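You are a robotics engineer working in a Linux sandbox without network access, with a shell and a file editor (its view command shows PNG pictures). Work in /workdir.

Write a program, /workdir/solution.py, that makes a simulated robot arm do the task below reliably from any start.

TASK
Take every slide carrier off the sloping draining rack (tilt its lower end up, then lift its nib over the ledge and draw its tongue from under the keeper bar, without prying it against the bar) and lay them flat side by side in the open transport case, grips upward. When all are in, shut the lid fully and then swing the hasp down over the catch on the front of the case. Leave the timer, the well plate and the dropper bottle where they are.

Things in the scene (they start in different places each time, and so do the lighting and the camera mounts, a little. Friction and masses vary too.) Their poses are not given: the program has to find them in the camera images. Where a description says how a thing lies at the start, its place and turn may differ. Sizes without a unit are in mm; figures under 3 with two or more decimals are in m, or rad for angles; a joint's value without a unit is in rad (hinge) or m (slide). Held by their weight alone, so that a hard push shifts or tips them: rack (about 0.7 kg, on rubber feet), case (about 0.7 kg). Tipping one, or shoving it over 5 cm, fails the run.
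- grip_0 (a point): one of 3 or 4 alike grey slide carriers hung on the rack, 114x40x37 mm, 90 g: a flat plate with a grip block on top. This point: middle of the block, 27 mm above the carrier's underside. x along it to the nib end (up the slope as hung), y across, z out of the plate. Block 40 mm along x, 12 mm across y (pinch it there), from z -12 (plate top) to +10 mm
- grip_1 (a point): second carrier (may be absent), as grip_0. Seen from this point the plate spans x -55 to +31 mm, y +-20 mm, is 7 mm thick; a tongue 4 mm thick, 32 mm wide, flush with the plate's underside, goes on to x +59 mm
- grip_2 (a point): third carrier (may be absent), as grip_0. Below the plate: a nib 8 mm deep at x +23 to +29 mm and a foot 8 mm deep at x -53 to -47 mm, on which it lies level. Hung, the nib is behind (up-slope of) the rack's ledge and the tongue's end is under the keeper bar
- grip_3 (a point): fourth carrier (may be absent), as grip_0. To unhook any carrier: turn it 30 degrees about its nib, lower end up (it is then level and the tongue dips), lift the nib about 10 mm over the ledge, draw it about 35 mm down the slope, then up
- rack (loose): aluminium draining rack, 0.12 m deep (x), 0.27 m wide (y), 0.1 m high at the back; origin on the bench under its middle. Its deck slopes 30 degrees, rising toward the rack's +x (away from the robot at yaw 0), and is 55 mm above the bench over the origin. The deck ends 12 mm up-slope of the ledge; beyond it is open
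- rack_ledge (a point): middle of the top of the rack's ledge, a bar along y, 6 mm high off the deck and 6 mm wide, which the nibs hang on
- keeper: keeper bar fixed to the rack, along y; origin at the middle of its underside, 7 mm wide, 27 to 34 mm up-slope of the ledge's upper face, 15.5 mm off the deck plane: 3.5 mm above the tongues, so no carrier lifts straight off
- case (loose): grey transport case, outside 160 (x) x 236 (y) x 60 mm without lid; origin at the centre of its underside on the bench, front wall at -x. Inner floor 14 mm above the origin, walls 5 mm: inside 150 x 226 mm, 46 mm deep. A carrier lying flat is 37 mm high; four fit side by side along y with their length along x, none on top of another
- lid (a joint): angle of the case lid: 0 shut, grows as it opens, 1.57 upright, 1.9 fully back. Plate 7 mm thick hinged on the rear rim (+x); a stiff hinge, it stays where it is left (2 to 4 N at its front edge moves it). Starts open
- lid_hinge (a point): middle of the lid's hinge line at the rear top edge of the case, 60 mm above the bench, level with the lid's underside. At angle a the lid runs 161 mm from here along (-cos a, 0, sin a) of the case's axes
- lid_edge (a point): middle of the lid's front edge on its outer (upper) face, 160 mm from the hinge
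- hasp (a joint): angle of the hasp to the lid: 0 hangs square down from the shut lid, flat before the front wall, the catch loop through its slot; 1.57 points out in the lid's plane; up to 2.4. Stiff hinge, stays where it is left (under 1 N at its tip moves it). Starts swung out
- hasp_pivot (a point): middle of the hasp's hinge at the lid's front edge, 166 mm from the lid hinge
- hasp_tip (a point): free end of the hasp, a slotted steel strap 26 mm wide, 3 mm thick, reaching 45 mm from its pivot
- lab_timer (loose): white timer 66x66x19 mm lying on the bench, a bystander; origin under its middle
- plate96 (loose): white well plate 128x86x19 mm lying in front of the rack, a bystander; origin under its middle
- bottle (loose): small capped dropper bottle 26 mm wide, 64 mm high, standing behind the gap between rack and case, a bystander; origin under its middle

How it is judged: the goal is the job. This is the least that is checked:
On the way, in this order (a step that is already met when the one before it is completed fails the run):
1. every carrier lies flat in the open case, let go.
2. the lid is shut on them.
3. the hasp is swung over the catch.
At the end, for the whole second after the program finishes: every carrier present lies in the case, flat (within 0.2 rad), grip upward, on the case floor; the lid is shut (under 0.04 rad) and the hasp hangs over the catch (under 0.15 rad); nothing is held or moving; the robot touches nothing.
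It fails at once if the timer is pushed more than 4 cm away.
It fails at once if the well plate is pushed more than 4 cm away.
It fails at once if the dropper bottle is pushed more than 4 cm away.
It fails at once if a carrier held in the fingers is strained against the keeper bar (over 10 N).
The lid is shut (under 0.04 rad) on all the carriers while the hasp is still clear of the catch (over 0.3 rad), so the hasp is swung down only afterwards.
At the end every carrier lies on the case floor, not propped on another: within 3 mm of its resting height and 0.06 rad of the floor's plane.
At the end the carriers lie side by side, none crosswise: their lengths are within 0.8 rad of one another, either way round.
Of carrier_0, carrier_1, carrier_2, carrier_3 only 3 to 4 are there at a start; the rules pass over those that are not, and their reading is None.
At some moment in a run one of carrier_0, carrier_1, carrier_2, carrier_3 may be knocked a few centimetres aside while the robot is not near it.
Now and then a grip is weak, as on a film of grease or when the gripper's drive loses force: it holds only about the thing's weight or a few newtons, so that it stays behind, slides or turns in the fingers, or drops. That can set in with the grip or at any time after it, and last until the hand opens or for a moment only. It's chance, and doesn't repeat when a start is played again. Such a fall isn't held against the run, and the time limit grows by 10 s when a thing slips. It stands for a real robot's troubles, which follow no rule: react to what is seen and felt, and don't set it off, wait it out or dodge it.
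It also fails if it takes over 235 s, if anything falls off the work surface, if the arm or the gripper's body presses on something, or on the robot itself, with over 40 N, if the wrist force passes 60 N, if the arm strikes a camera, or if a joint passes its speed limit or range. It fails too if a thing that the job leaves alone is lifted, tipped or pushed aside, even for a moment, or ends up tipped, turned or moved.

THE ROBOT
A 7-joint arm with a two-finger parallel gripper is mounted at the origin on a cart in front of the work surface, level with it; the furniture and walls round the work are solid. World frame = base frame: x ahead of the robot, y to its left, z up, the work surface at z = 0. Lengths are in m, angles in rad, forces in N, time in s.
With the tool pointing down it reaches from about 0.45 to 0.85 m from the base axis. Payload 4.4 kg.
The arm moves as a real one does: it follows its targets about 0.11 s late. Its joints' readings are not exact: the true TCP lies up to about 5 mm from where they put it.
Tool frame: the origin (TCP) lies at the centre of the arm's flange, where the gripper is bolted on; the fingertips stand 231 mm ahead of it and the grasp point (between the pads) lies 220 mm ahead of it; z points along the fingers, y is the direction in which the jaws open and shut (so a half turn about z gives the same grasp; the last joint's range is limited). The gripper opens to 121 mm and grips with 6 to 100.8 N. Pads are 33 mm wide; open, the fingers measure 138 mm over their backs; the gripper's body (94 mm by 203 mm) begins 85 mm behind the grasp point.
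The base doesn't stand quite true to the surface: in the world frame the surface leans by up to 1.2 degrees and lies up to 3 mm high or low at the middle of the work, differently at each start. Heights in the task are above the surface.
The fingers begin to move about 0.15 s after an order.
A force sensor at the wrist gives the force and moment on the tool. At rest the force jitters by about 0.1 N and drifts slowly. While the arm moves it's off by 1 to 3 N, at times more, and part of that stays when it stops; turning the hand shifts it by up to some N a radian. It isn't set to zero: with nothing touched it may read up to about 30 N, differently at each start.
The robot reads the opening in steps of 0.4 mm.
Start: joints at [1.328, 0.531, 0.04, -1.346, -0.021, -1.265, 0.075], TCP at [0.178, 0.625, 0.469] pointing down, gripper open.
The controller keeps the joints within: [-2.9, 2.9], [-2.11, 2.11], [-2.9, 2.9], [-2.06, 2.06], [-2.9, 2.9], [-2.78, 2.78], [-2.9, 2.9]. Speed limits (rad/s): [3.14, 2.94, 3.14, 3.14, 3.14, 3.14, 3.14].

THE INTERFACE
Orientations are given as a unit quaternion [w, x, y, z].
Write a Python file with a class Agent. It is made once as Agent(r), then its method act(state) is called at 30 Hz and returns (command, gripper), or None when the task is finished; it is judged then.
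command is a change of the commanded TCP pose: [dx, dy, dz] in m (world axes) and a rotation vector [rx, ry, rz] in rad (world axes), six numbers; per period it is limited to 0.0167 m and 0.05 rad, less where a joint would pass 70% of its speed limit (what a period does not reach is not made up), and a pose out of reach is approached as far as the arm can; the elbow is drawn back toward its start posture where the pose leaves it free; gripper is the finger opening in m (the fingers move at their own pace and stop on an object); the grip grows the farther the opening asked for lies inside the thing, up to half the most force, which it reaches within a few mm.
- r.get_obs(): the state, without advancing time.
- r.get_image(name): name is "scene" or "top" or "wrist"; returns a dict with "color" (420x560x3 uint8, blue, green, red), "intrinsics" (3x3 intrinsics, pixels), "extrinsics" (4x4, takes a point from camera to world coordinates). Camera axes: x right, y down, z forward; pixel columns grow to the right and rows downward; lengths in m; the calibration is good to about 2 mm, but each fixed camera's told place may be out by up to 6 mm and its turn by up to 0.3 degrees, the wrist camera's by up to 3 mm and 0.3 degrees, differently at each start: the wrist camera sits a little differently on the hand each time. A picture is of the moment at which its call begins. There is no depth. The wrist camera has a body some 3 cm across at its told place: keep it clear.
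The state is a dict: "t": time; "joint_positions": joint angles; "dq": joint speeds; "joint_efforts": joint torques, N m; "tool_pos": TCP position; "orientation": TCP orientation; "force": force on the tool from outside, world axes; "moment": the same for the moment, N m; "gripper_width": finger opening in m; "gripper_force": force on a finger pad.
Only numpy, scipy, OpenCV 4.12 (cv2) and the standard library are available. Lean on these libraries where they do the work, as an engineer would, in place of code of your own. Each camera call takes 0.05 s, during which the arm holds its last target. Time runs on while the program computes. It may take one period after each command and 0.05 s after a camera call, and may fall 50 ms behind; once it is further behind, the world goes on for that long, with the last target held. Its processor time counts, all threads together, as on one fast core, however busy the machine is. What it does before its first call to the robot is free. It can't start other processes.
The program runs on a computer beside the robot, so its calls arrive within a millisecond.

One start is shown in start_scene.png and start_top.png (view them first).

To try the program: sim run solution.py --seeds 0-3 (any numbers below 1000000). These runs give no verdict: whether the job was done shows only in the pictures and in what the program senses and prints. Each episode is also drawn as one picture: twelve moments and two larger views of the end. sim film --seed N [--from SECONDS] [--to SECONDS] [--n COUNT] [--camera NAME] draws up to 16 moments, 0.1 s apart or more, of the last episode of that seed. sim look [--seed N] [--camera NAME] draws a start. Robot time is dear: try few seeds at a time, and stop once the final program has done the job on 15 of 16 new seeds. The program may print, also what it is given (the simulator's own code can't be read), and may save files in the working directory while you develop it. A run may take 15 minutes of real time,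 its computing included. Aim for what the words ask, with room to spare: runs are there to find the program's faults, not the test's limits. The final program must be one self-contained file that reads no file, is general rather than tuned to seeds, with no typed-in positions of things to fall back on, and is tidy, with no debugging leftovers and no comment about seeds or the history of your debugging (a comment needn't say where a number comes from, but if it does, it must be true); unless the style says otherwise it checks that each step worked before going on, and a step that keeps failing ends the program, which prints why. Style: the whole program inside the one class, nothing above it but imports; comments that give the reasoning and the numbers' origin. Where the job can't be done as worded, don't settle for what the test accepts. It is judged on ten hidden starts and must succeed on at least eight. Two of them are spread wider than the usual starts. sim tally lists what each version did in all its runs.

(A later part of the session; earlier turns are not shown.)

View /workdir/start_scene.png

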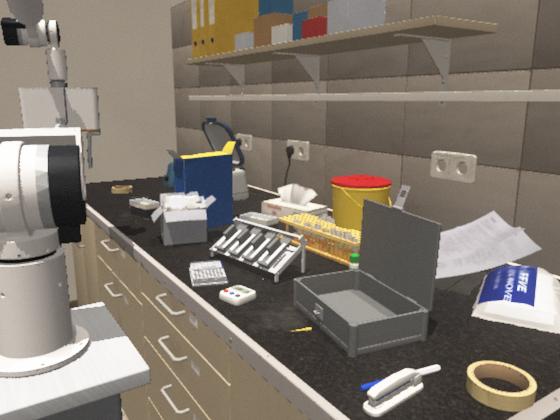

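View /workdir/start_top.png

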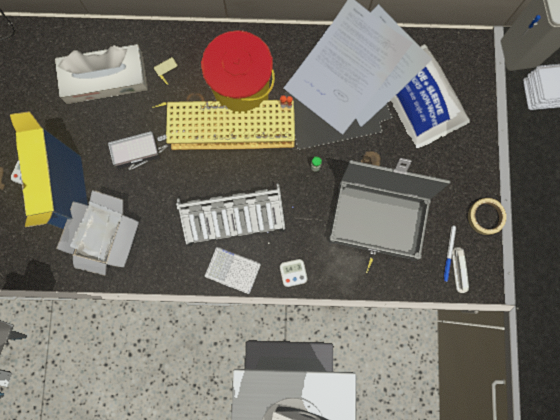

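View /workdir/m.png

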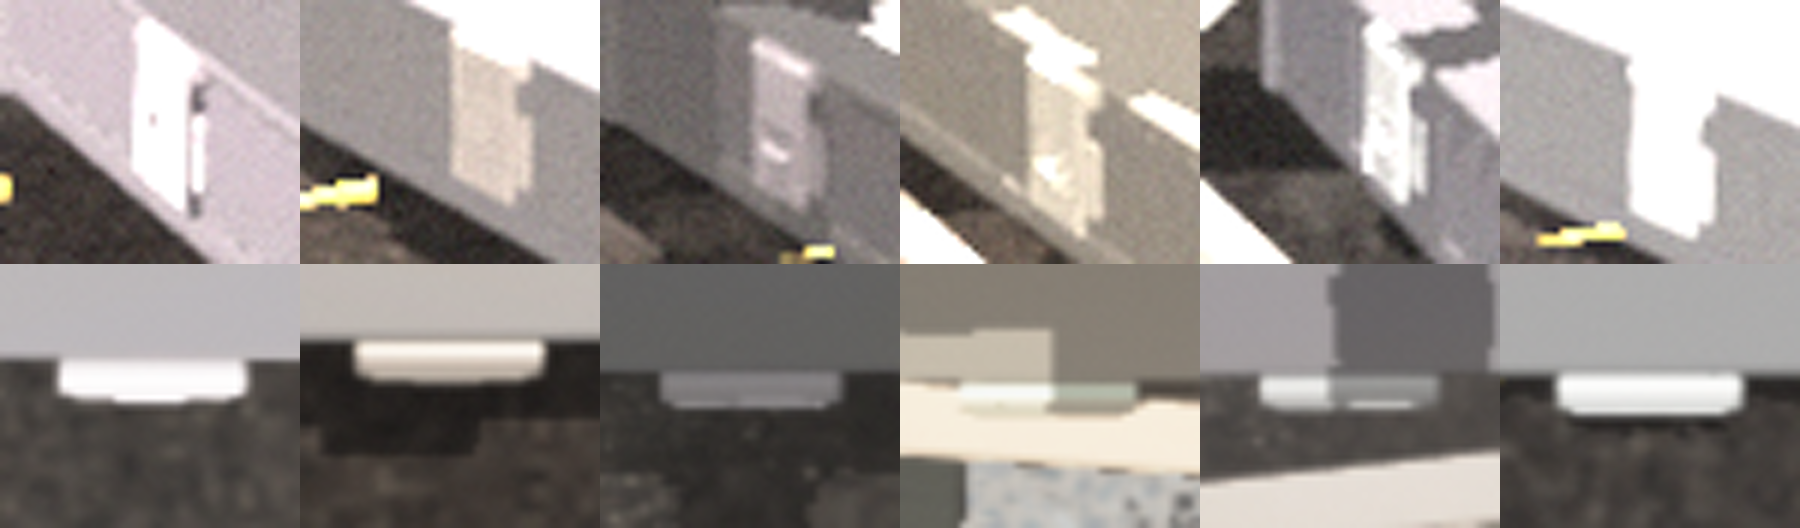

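```bash
cd /workdir && md5sum solution.py && sim run solution.py --seeds 400-407 | grep -v drawn
```

```text
22836048740eb242ab6a064709c68794  solution.py
seed 400: ran (139.66 s, 5.08 s of it while the program computed)
  peaks (forces smoothed over 0.04 s; joint_speed as a share of its limit): {'wrist_N': 18.01, 'joint_speed': 0.33}
  printed:
    Done: 4 carriers packed, lid shut, hasp over the catch.
seed 401: ran (153.04 s, 5.54 s of it while the program computed)
  peaks (forces smoothed over 0.04 s; joint_speed as a share of its limit): {'wrist_N': 17.68, 'joint_speed': 0.35}
  printed:
    85 s: the grip feels weak, gripping again
    91 s, packing the carriers: the carrier did not tilt freely in a firm grip
    Done: 4 carriers packed, lid shut, hasp over the catch.
seed 402: ran (134.25 s, 4.77 s of it while the program computed)
  peaks (forces smoothed over 0.04 s; joint_speed as a share of its limit): {'wrist_N': 17.44, 'joint_speed': 0.36}
  printed:
    81 s: the grip feels weak, gripping again
    Done: 4 carriers packed, lid shut, hasp over the catch.
seed 403: ran (118.45 s, 5.1 s of it while the program computed)
  peaks (forces smoothed over 0.04 s; joint_speed as a share of its limit): {'wrist_N': 15.83, 'joint_speed': 0.42}
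  printed:
    Done: 3 carriers packed, lid shut, hasp over the catch.
seed 404: ran (164.08 s, 6.73 s of it while the program computed)
  peaks (forces smoothed over 0.04 s; joint_speed as a share of its limit): {'wrist_N': 23.98, 'joint_speed': 0.41}
  printed:
    109 s: the grip feels weak, gripping again
    Done: 4 carriers packed, lid shut, hasp over the catch.
seed 405: ran (152.65 s, 6.35 s of it while the program computed)
  peaks (forces smoothed over 0.04 s; joint_speed as a share of its limit): {'wrist_N': 17.39, 'joint_speed': 0.3}
  printed:
    65 s, packing the carriers: the carrier did not tilt freely in a firm grip
    Done: 4 carriers packed, lid shut, hasp over the catch.
seed 406: ran (133.95 s, 4.8 s of it while the program computed)
  peaks (forces smoothed over 0.04 s; joint_speed as a share of its limit): {'wrist_N': 14.37, 'joint_speed': 0.43}
  printed:
    Done: 4 carriers packed, lid shut, hasp over the catch.
seed 407: ran (143.0 s, 5.48 s of it while the program computed)
  peaks (forces smoothed over 0.04 s; joint_speed as a share of its limit): {'wrist_N': 19.06, 'joint_speed': 0.42}
  printed:
    89 s: the grip feels weak, gripping again
    Done: 4 carriers packed, lid shut, hasp over the catch.
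8 run
```

```bash
cd /workdir && sim run solution.py --seeds 408-415 | grep -v drawn
```

```bash
cd /workdir && sim film --seed 400 --from 100 --to 107 --n 4 --camera wrist; ls -t pics | head -20
```

```text
seed 408: ran (152.52 s, 6.83 s of it while the program computed)
  peaks (forces smoothed over 0.04 s; joint_speed as a share of its limit): {'wrist_N': 15.38, 'joint_speed': 0.39}
  printed:
    42 s, packing the carriers: the carrier did not tilt freely in a firm grip
    Done: 4 carriers packed, lid shut, hasp over the catch.
seed 409: ran (137.19 s, 6.74 s of it while the program computed)
  peaks (forces smoothed over 0.04 s; joint_speed as a share of its limit): {'wrist_N': 20.01, 'joint_speed': 0.43}
  printed:
    62 s: the grip feels weak, gripping again
    Done: 4 carriers packed, lid shut, hasp over the catch.
seed 410: ran (155.12 s, 5.31 s of it while the program computed)
  peaks (forces smoothed over 0.04 s; joint_speed as a share of its limit): {'wrist_N': 18.14, 'joint_speed': 0.36}
  printed:
    Done: 4 carriers packed, lid shut, hasp over the catch.
seed 411: ran (118.55 s, 5.6 s of it while the program computed)
  peaks (forces smoothed over 0.04 s; joint_speed as a share of its limit): {'wrist_N': 14.49, 'joint_speed': 0.4}
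  printed:
    63 s: the grip feels weak, gripping again
    Done: 3 carriers packed, lid shut, hasp over the catch.
seed 412: ran (132.03 s, 5.55 s of it while the program computed)
  peaks (forces smoothed over 0.04 s; joint_speed as a share of its limit): {'wrist_N': 19.84, 'joint_speed': 0.36}
  printed:
    44 s: the grip feels weak, gripping again
    Done: 3 carriers packed, lid shut, hasp over the catch.
seed 413: ran (133.9 s, 5.67 s of it while the program computed)
  peaks (forces smoothed over 0.04 s; joint_speed as a share of its limit): {'wrist_N': 15.87, 'joint_speed': 0.4}
  printed:
    67 s, packing the carriers: the carrier did not tilt freely in a firm grip
    Done: 3 carriers packed, lid shut, hasp over the catch.
seed 414: ran (140.24 s, 5.59 s of it while the program computed)
  peaks (forces smoothed over 0.04 s; joint_speed as a share of its limit): {'wrist_N': 16.22, 'joint_speed': 0.46}
  printed:
    Done: 4 carriers packed, lid shut, hasp over the catch.
seed 415: ran (135.06 s, 5.89 s of it while the program computed)
  peaks (forces smoothed over 0.04 s; joint_speed as a share of its limit): {'wrist_N': 19.04, 'joint_speed': 0.35}
  printed:
    66 s, packing the carriers: the carrier did not tilt freely in a firm grip
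    Done: 3 carriers packed, lid shut, hasp over the catch.
8 run
```

```text
picture: /workdir/pics/part_7_400.png
part_7_400.png
film_71_415.png
film_71_414.png
film_71_413.png
film_71_412.png
film_71_411.png
film_71_410.png
film_71_409.png
film_71_408.png
film_63_407.png
film_63_406.png
film_63_405.png
film_63_404.png
film_63_403.png
film_63_402.png
film_63_401.png
film_63_400.png
film_55_302.png
film_55_236.png
film_55_215.png
```

```bash
cd /workdir && cat > t25.py <<'E'
import subprocess,cv2,numpy as np,glob
T={400:139.66,401:153.04,402:134.25,403:118.45,404:164.08,405:152.65,406:133.95,407:143.0,408:152.52,409:137.19,410:155.12,411:118.55,412:132.03,413:133.9,414:140.24,415:135.06}
tiles=[]
for s,t in T.items():
    o=subprocess.run(f'sim film --seed {s} --from {t-30.5:.1f} --to {t-27.5:.1f} --n 2 --camera wrist',shell=True,capture_output=True,text=True).stdout
    p=cv2.imread(o.split()[-1]);f=cv2.imread(glob.glob(f'pics/film_*_{s}.png')[0])
    if s==400: print(p.shape,f.shape)
    w=p.shape[1]//(4 if p.shape[1]>=1200 and p.shape[0]<300 else 2)
    A=cv2.resize(p[:,:w],(300,225));B=cv2.resize(f[675:,:600],(300,225))
    im=np.hstack([A,B])[:175];cv2.putText(im,str(s),(250,170),0,.7,(0,255,255),2);tiles.append(im)
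cv2.imwrite('m.png',np.vstack([np.hstack(tiles[k:k+3]+[tiles[0]*0]*(3-len(tiles[k:k+3]))) for k in range(0,16,3)]))
E
python3 t25.py
```

View /workdir/m.png

```text
(450, 1200, 3) (1125, 1200, 3)
```

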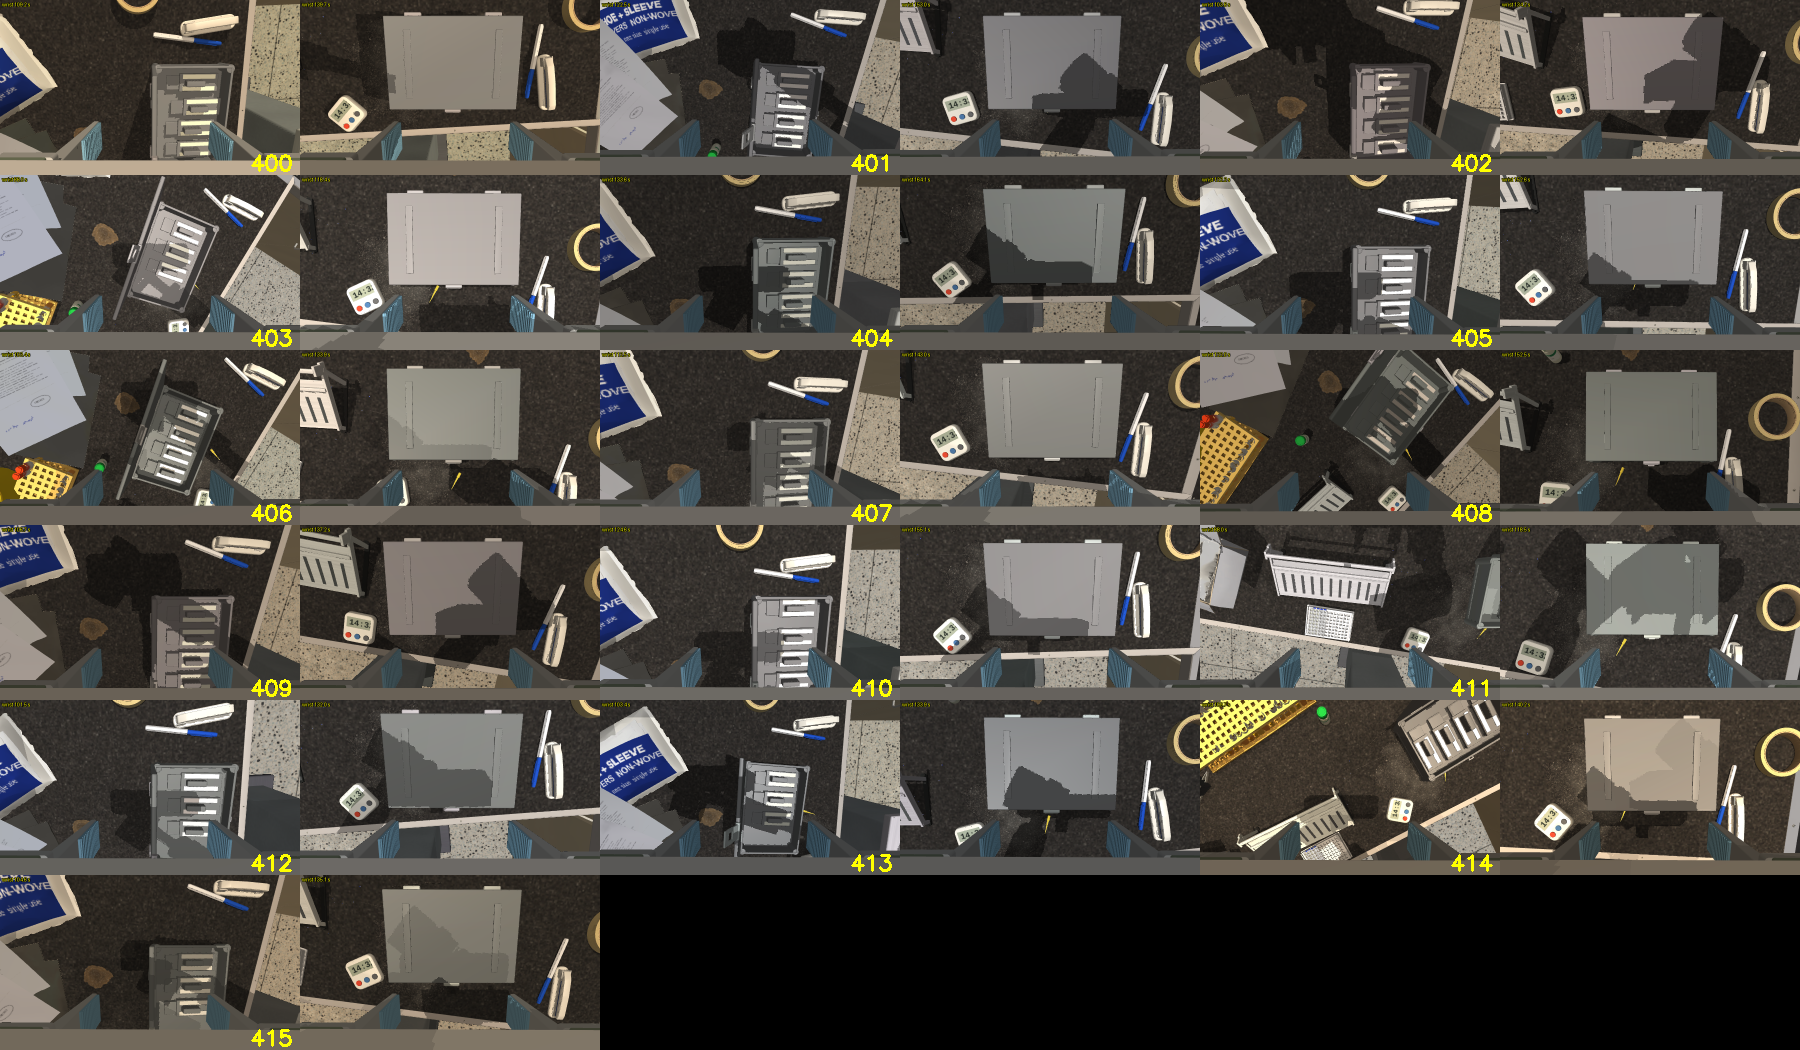

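```bash
cd /workdir && cat > t26.py <<'E'
import subprocess,cv2,numpy as np,glob
def film(s,a,b,n,cam): return cv2.imread(subprocess.run(f'sim film --seed {s} --from {a} --to {b} --n {n} --camera {cam}',shell=True,capture_output=True,text=True).stdout.split()[-1])
t=[]
for s in range(400,416):
    im=cv2.imread(glob.glob(f'pics/film_*_{s}.png')[0])[675+150:675+330,600+150:600+550].copy();cv2.putText(im,str(s),(5,20),0,.7,(0,255,255),2);t.append(im)
top=np.vstack([np.hstack(t[k:k+4]) for k in range(0,16,4)])
rows=[]
for s,e in((401,91),(405,65),(408,42),(413,67),(415,66)):
    p=film(s,e-4.2,e+0.3,8,'wrist');h=p.shape[0]//2;w=p.shape[1]//4
    rows.append(np.hstack([cv2.resize(p[r*h+h//4:r*h+h*3//4,c*w+w*5//16:c*w+w*11//16],(200,200)) for r in(0,1) for c in range(4)]))
cv2.imwrite('m.png',np.vstack([top]+rows))
cv2.imwrite('m2.png',film(411,80,92,8,'wrist'))
E
python3 t26.py; sim tally | tail -8; md5sum solution.py
```

View /workdir/m.png

View /workdir/m2.png

```text
version 13, dev.py: 1 runs, on seeds 100; peak wrist force 10 N, highest fall 0 mm, largest shift of a thing to be left alone 0 mm
version 14, dev.py: 4 runs, on seeds 202-203,209,234; peak wrist force 22 N, highest fall 83 mm, largest shift of a thing to be left alone 1 mm
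version 15, dev.py: 4 runs, on seeds 203,209,211,234; peak wrist force 23 N, highest fall 1 mm, largest shift of a thing to be left alone 0 mm
version 16, dev.py: 2 runs, on seeds 221,227; peak wrist force 20 N, highest fall 0 mm, largest shift of a thing to be left alone 0 mm
version 17, solution.py: 4 runs, on seeds 300-303; peak wrist force 16 N, highest fall 0 mm, largest shift of a thing to be left alone 0 mm
version 18, dev.py: 1 runs, on seeds 302; peak wrist force 14 N, highest fall 0 mm, largest shift of a thing to be left alone 0 mm
version 19, dev.py: 4 runs, on seeds 205,215,236,302; peak wrist force 22 N, highest fall 1 mm, largest shift of a thing to be left alone 0 mm
version 20, solution.py as it stands: 16 runs, on seeds 400-415; peak wrist force 24 N, highest fall 5 mm, largest shift of a thing to be left alone 0 mm
22836048740eb242ab6a064709c68794  solution.py
```

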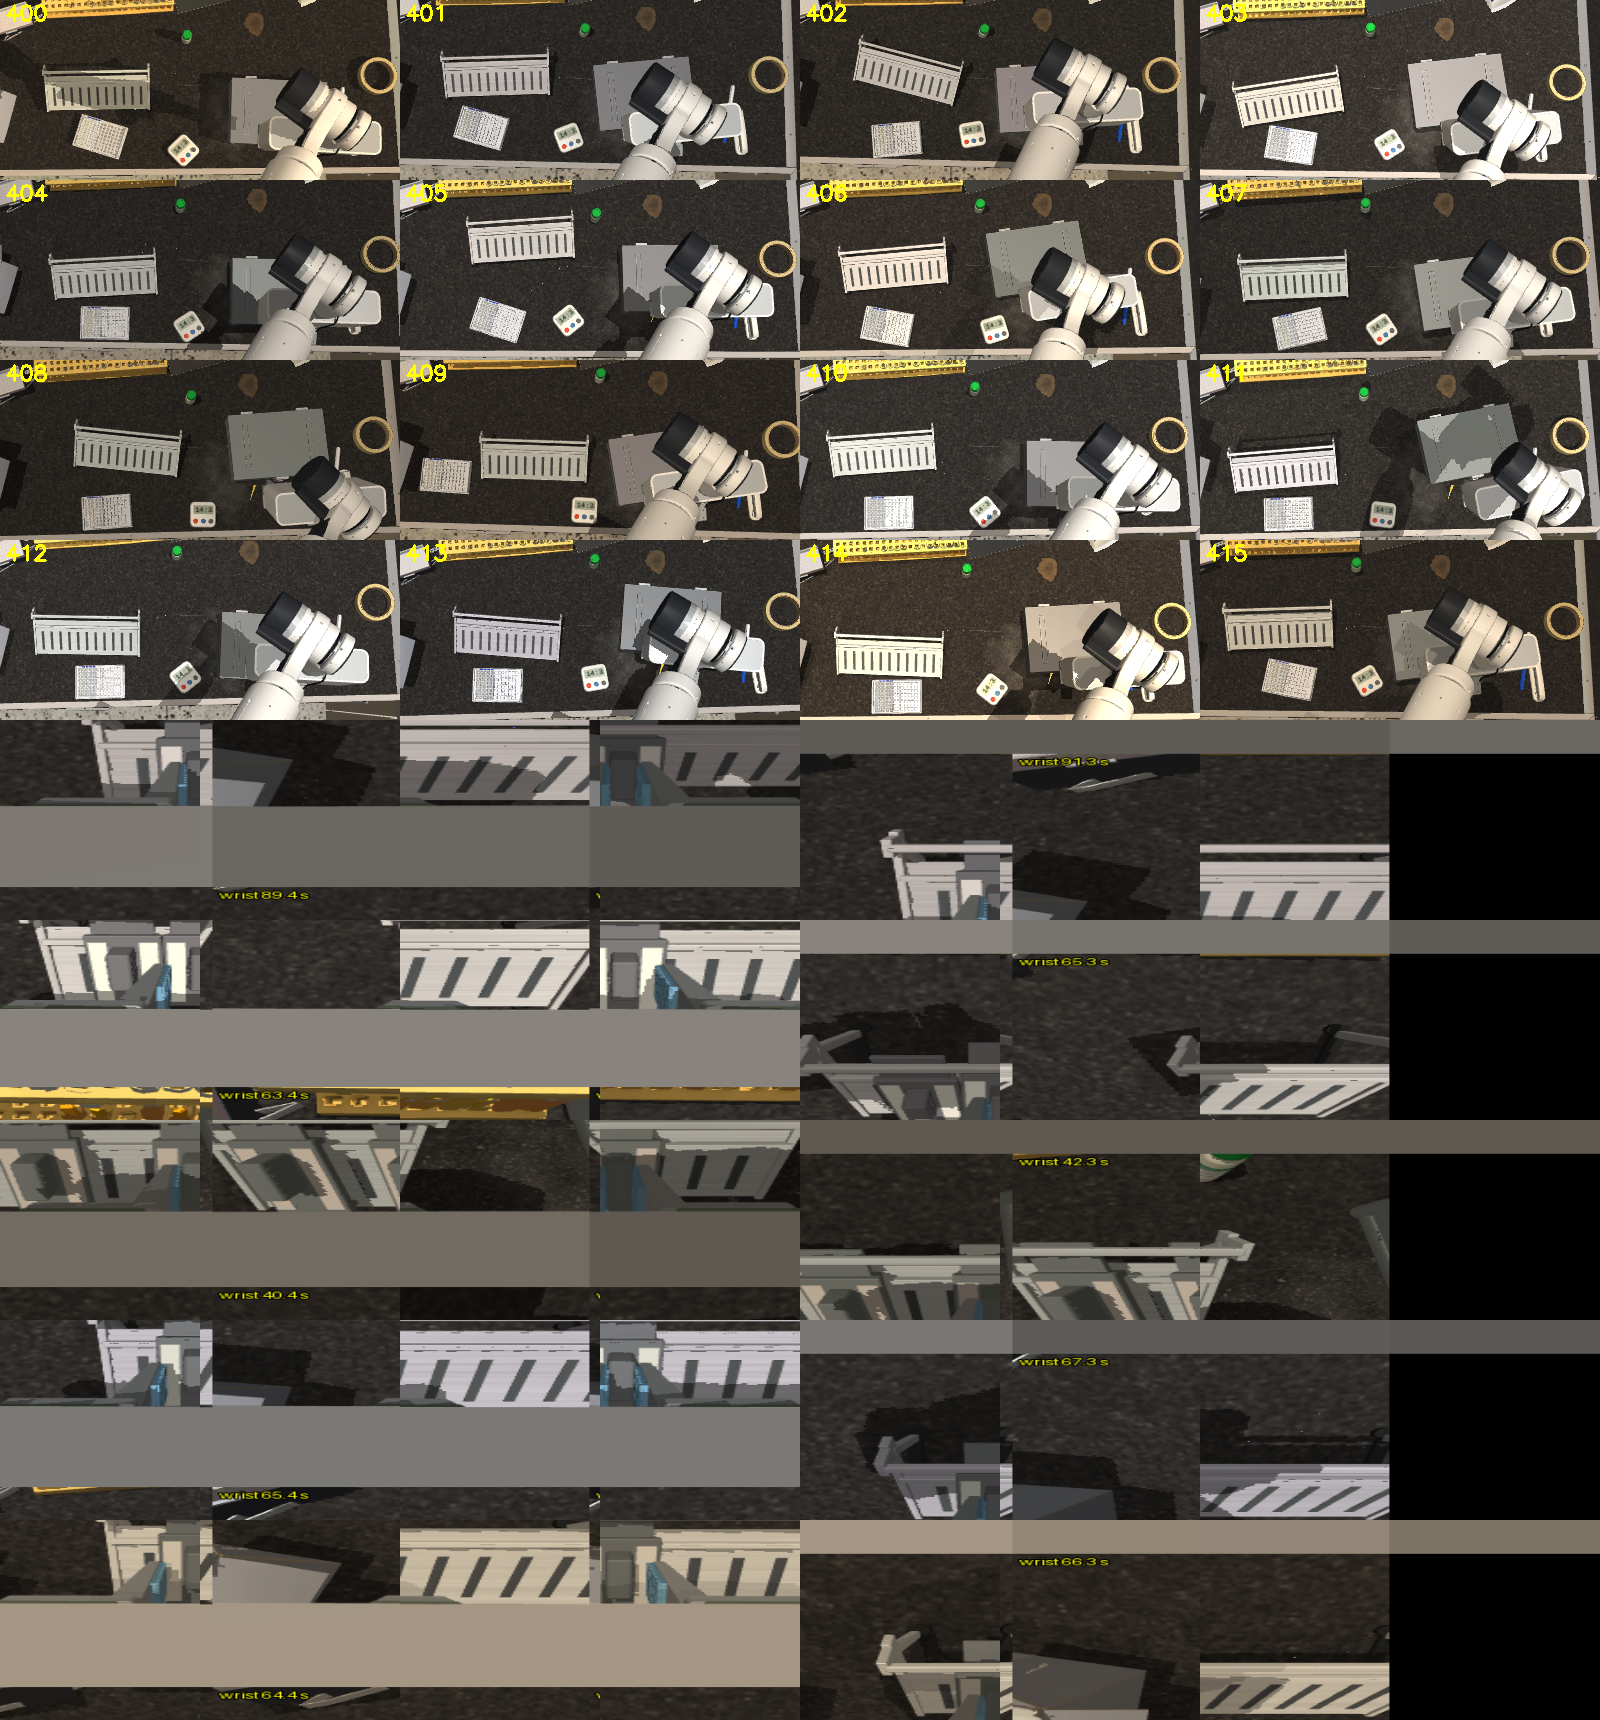

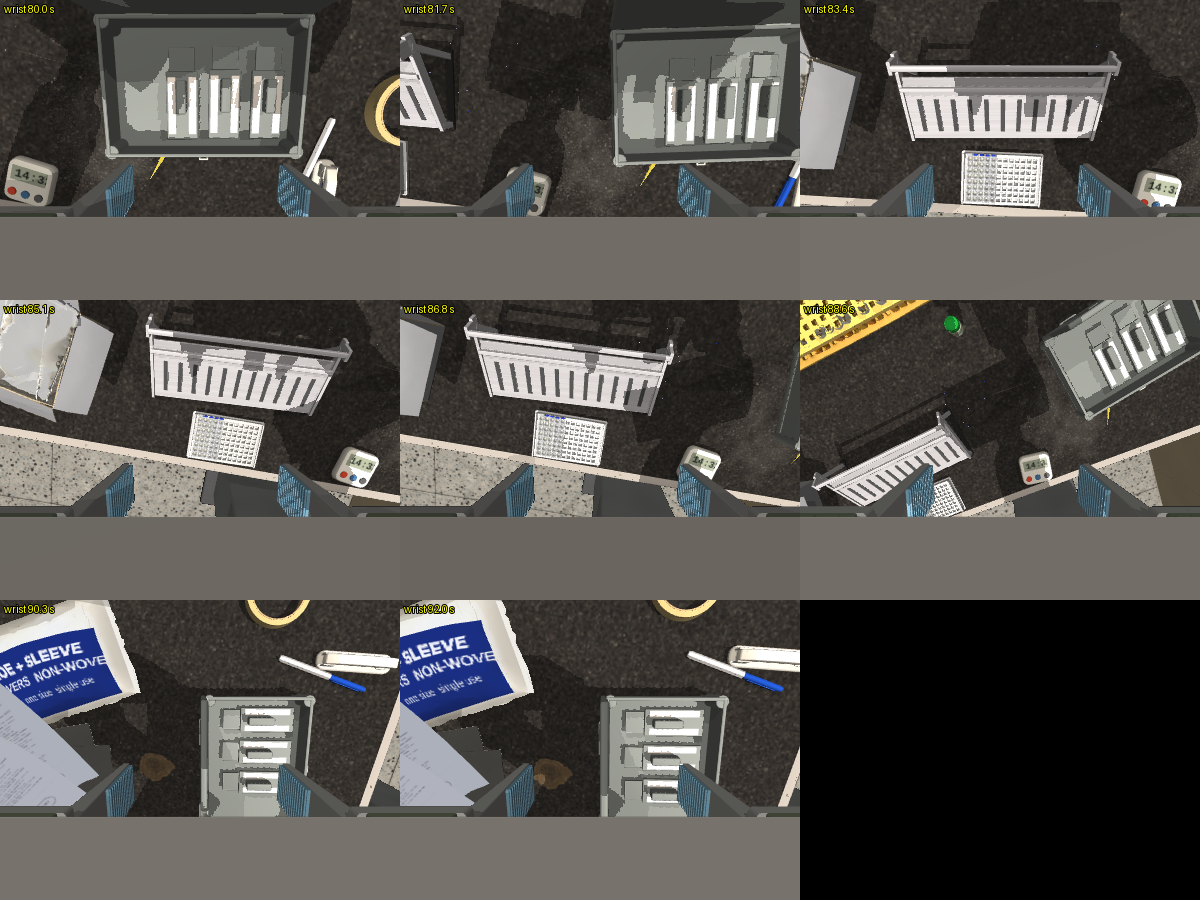

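```bash
cd /workdir && cat > t27.py <<'E'
import subprocess,cv2,numpy as np
def film(s,a,b,n,cam): return cv2.imread(subprocess.run(f'sim film --seed {s} --from {a} --to {b} --n {n} --camera {cam}',shell=True,capture_output=True,text=True).stdout.split()[-1])
rows=[]
for s,e in((401,91),(405,65),(408,42),(413,67),(415,66)):
    p=film(s,e-4.0,e+0.8,9,'wrist')
    rows.append(np.hstack([cv2.resize(np.clip(p[r*300+85:r*300+220,c*400+150:c*400+270]*1.3,0,255).astype('u1'),(213,240),interpolation=cv2.INTER_CUBIC) for r in range(3) for c in range(3)]))
cv2.imwrite('m.png',np.vstack(rows))
E
python3 t27.py
```

View /workdir/m.png

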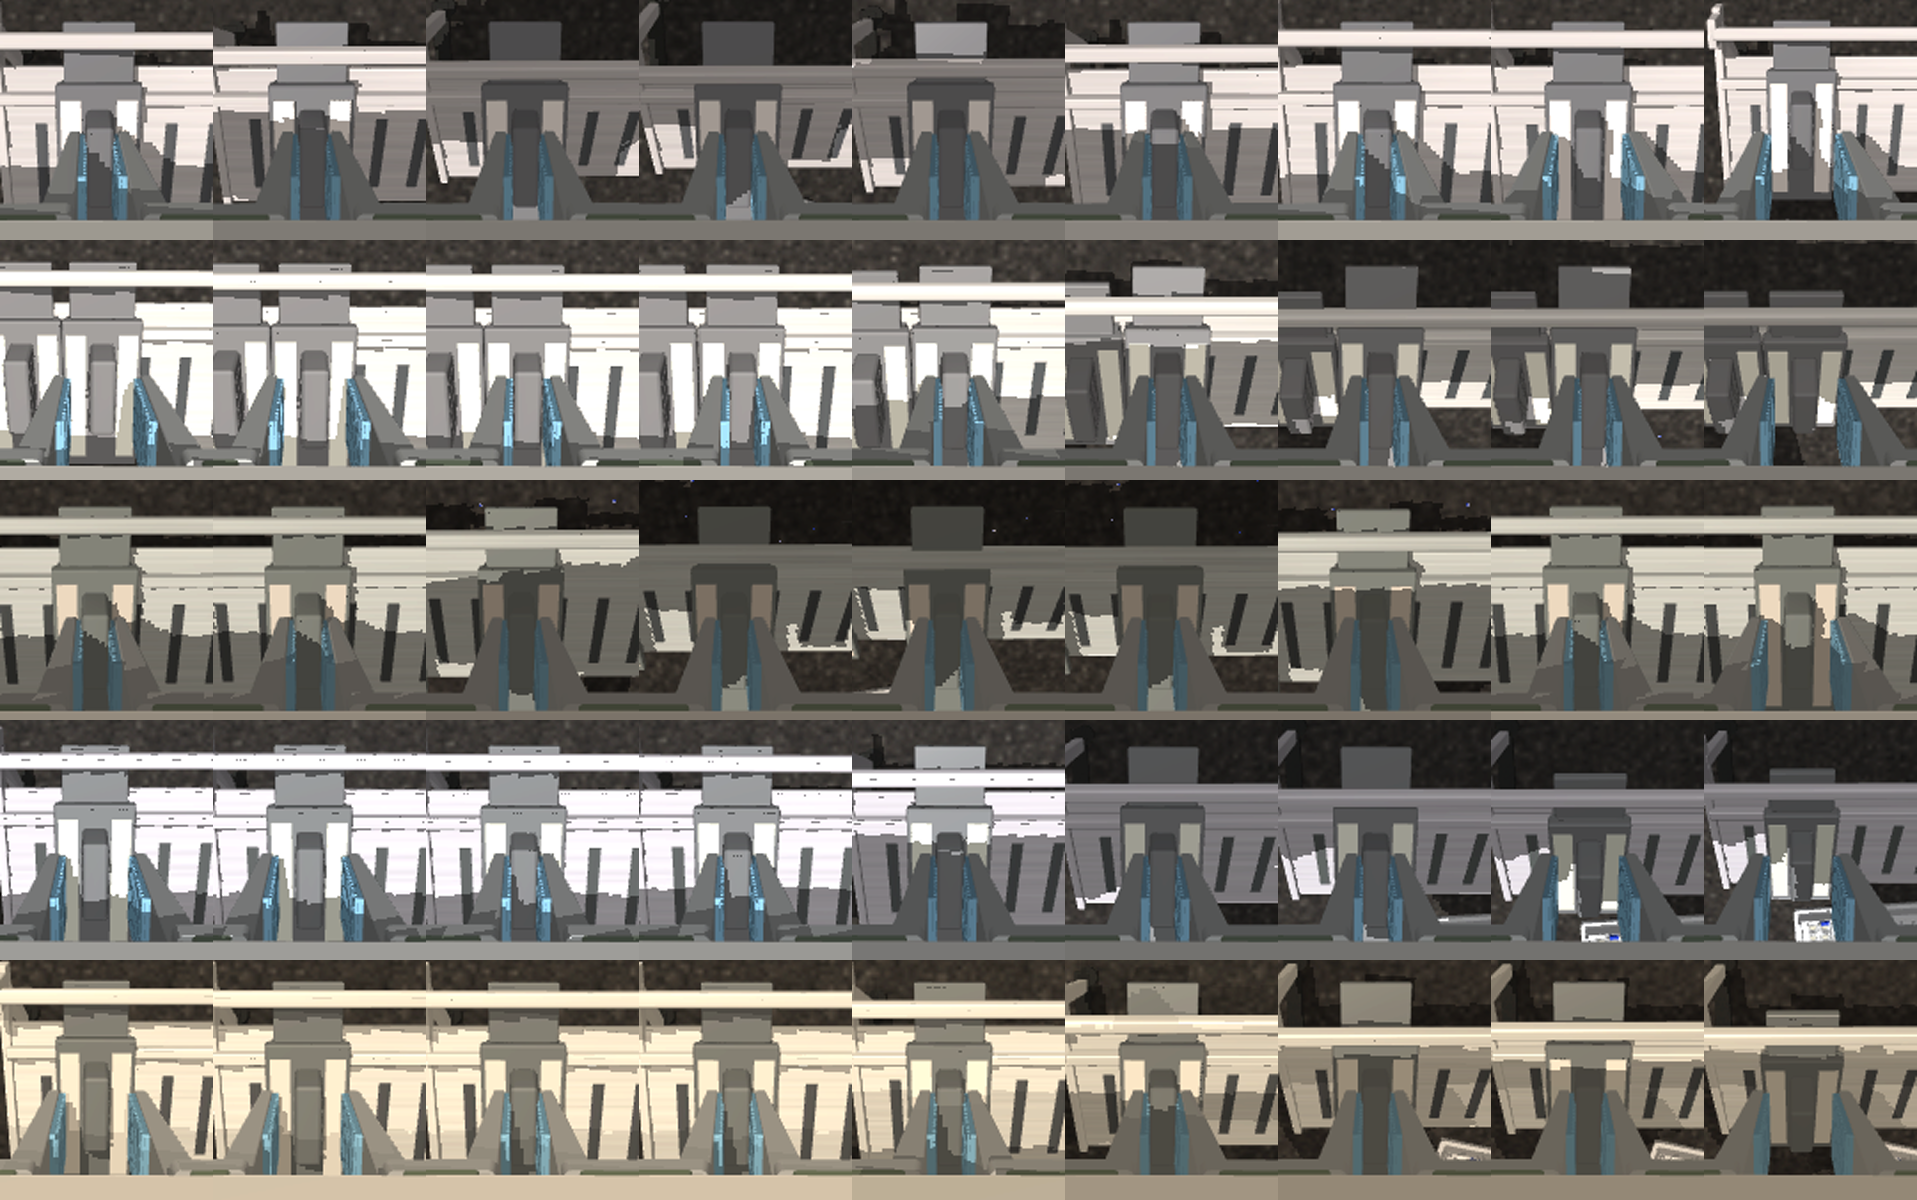

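```bash
cd /workdir && grep -niE "seed|debug|open\(|pickle|imread|imwrite|todo" solution.py; grep -nE "^[^ ]" solution.py; md5sum solution.py; sim tally | tail -1
```

```text
1:import itertools
2:from types import SimpleNamespace
4:import cv2
5:import numpy as np
6:from scipy.optimize import least_squares
7:from scipy.spatial.transform import Rotation, Slerp
10:class Agent:
22836048740eb242ab6a064709c68794  solution.py
version 20, solution.py as it stands: 16 runs, on seeds 400-415; peak wrist force 24 N, highest fall 5 mm, largest shift of a thing to be left alone 0 mm
```

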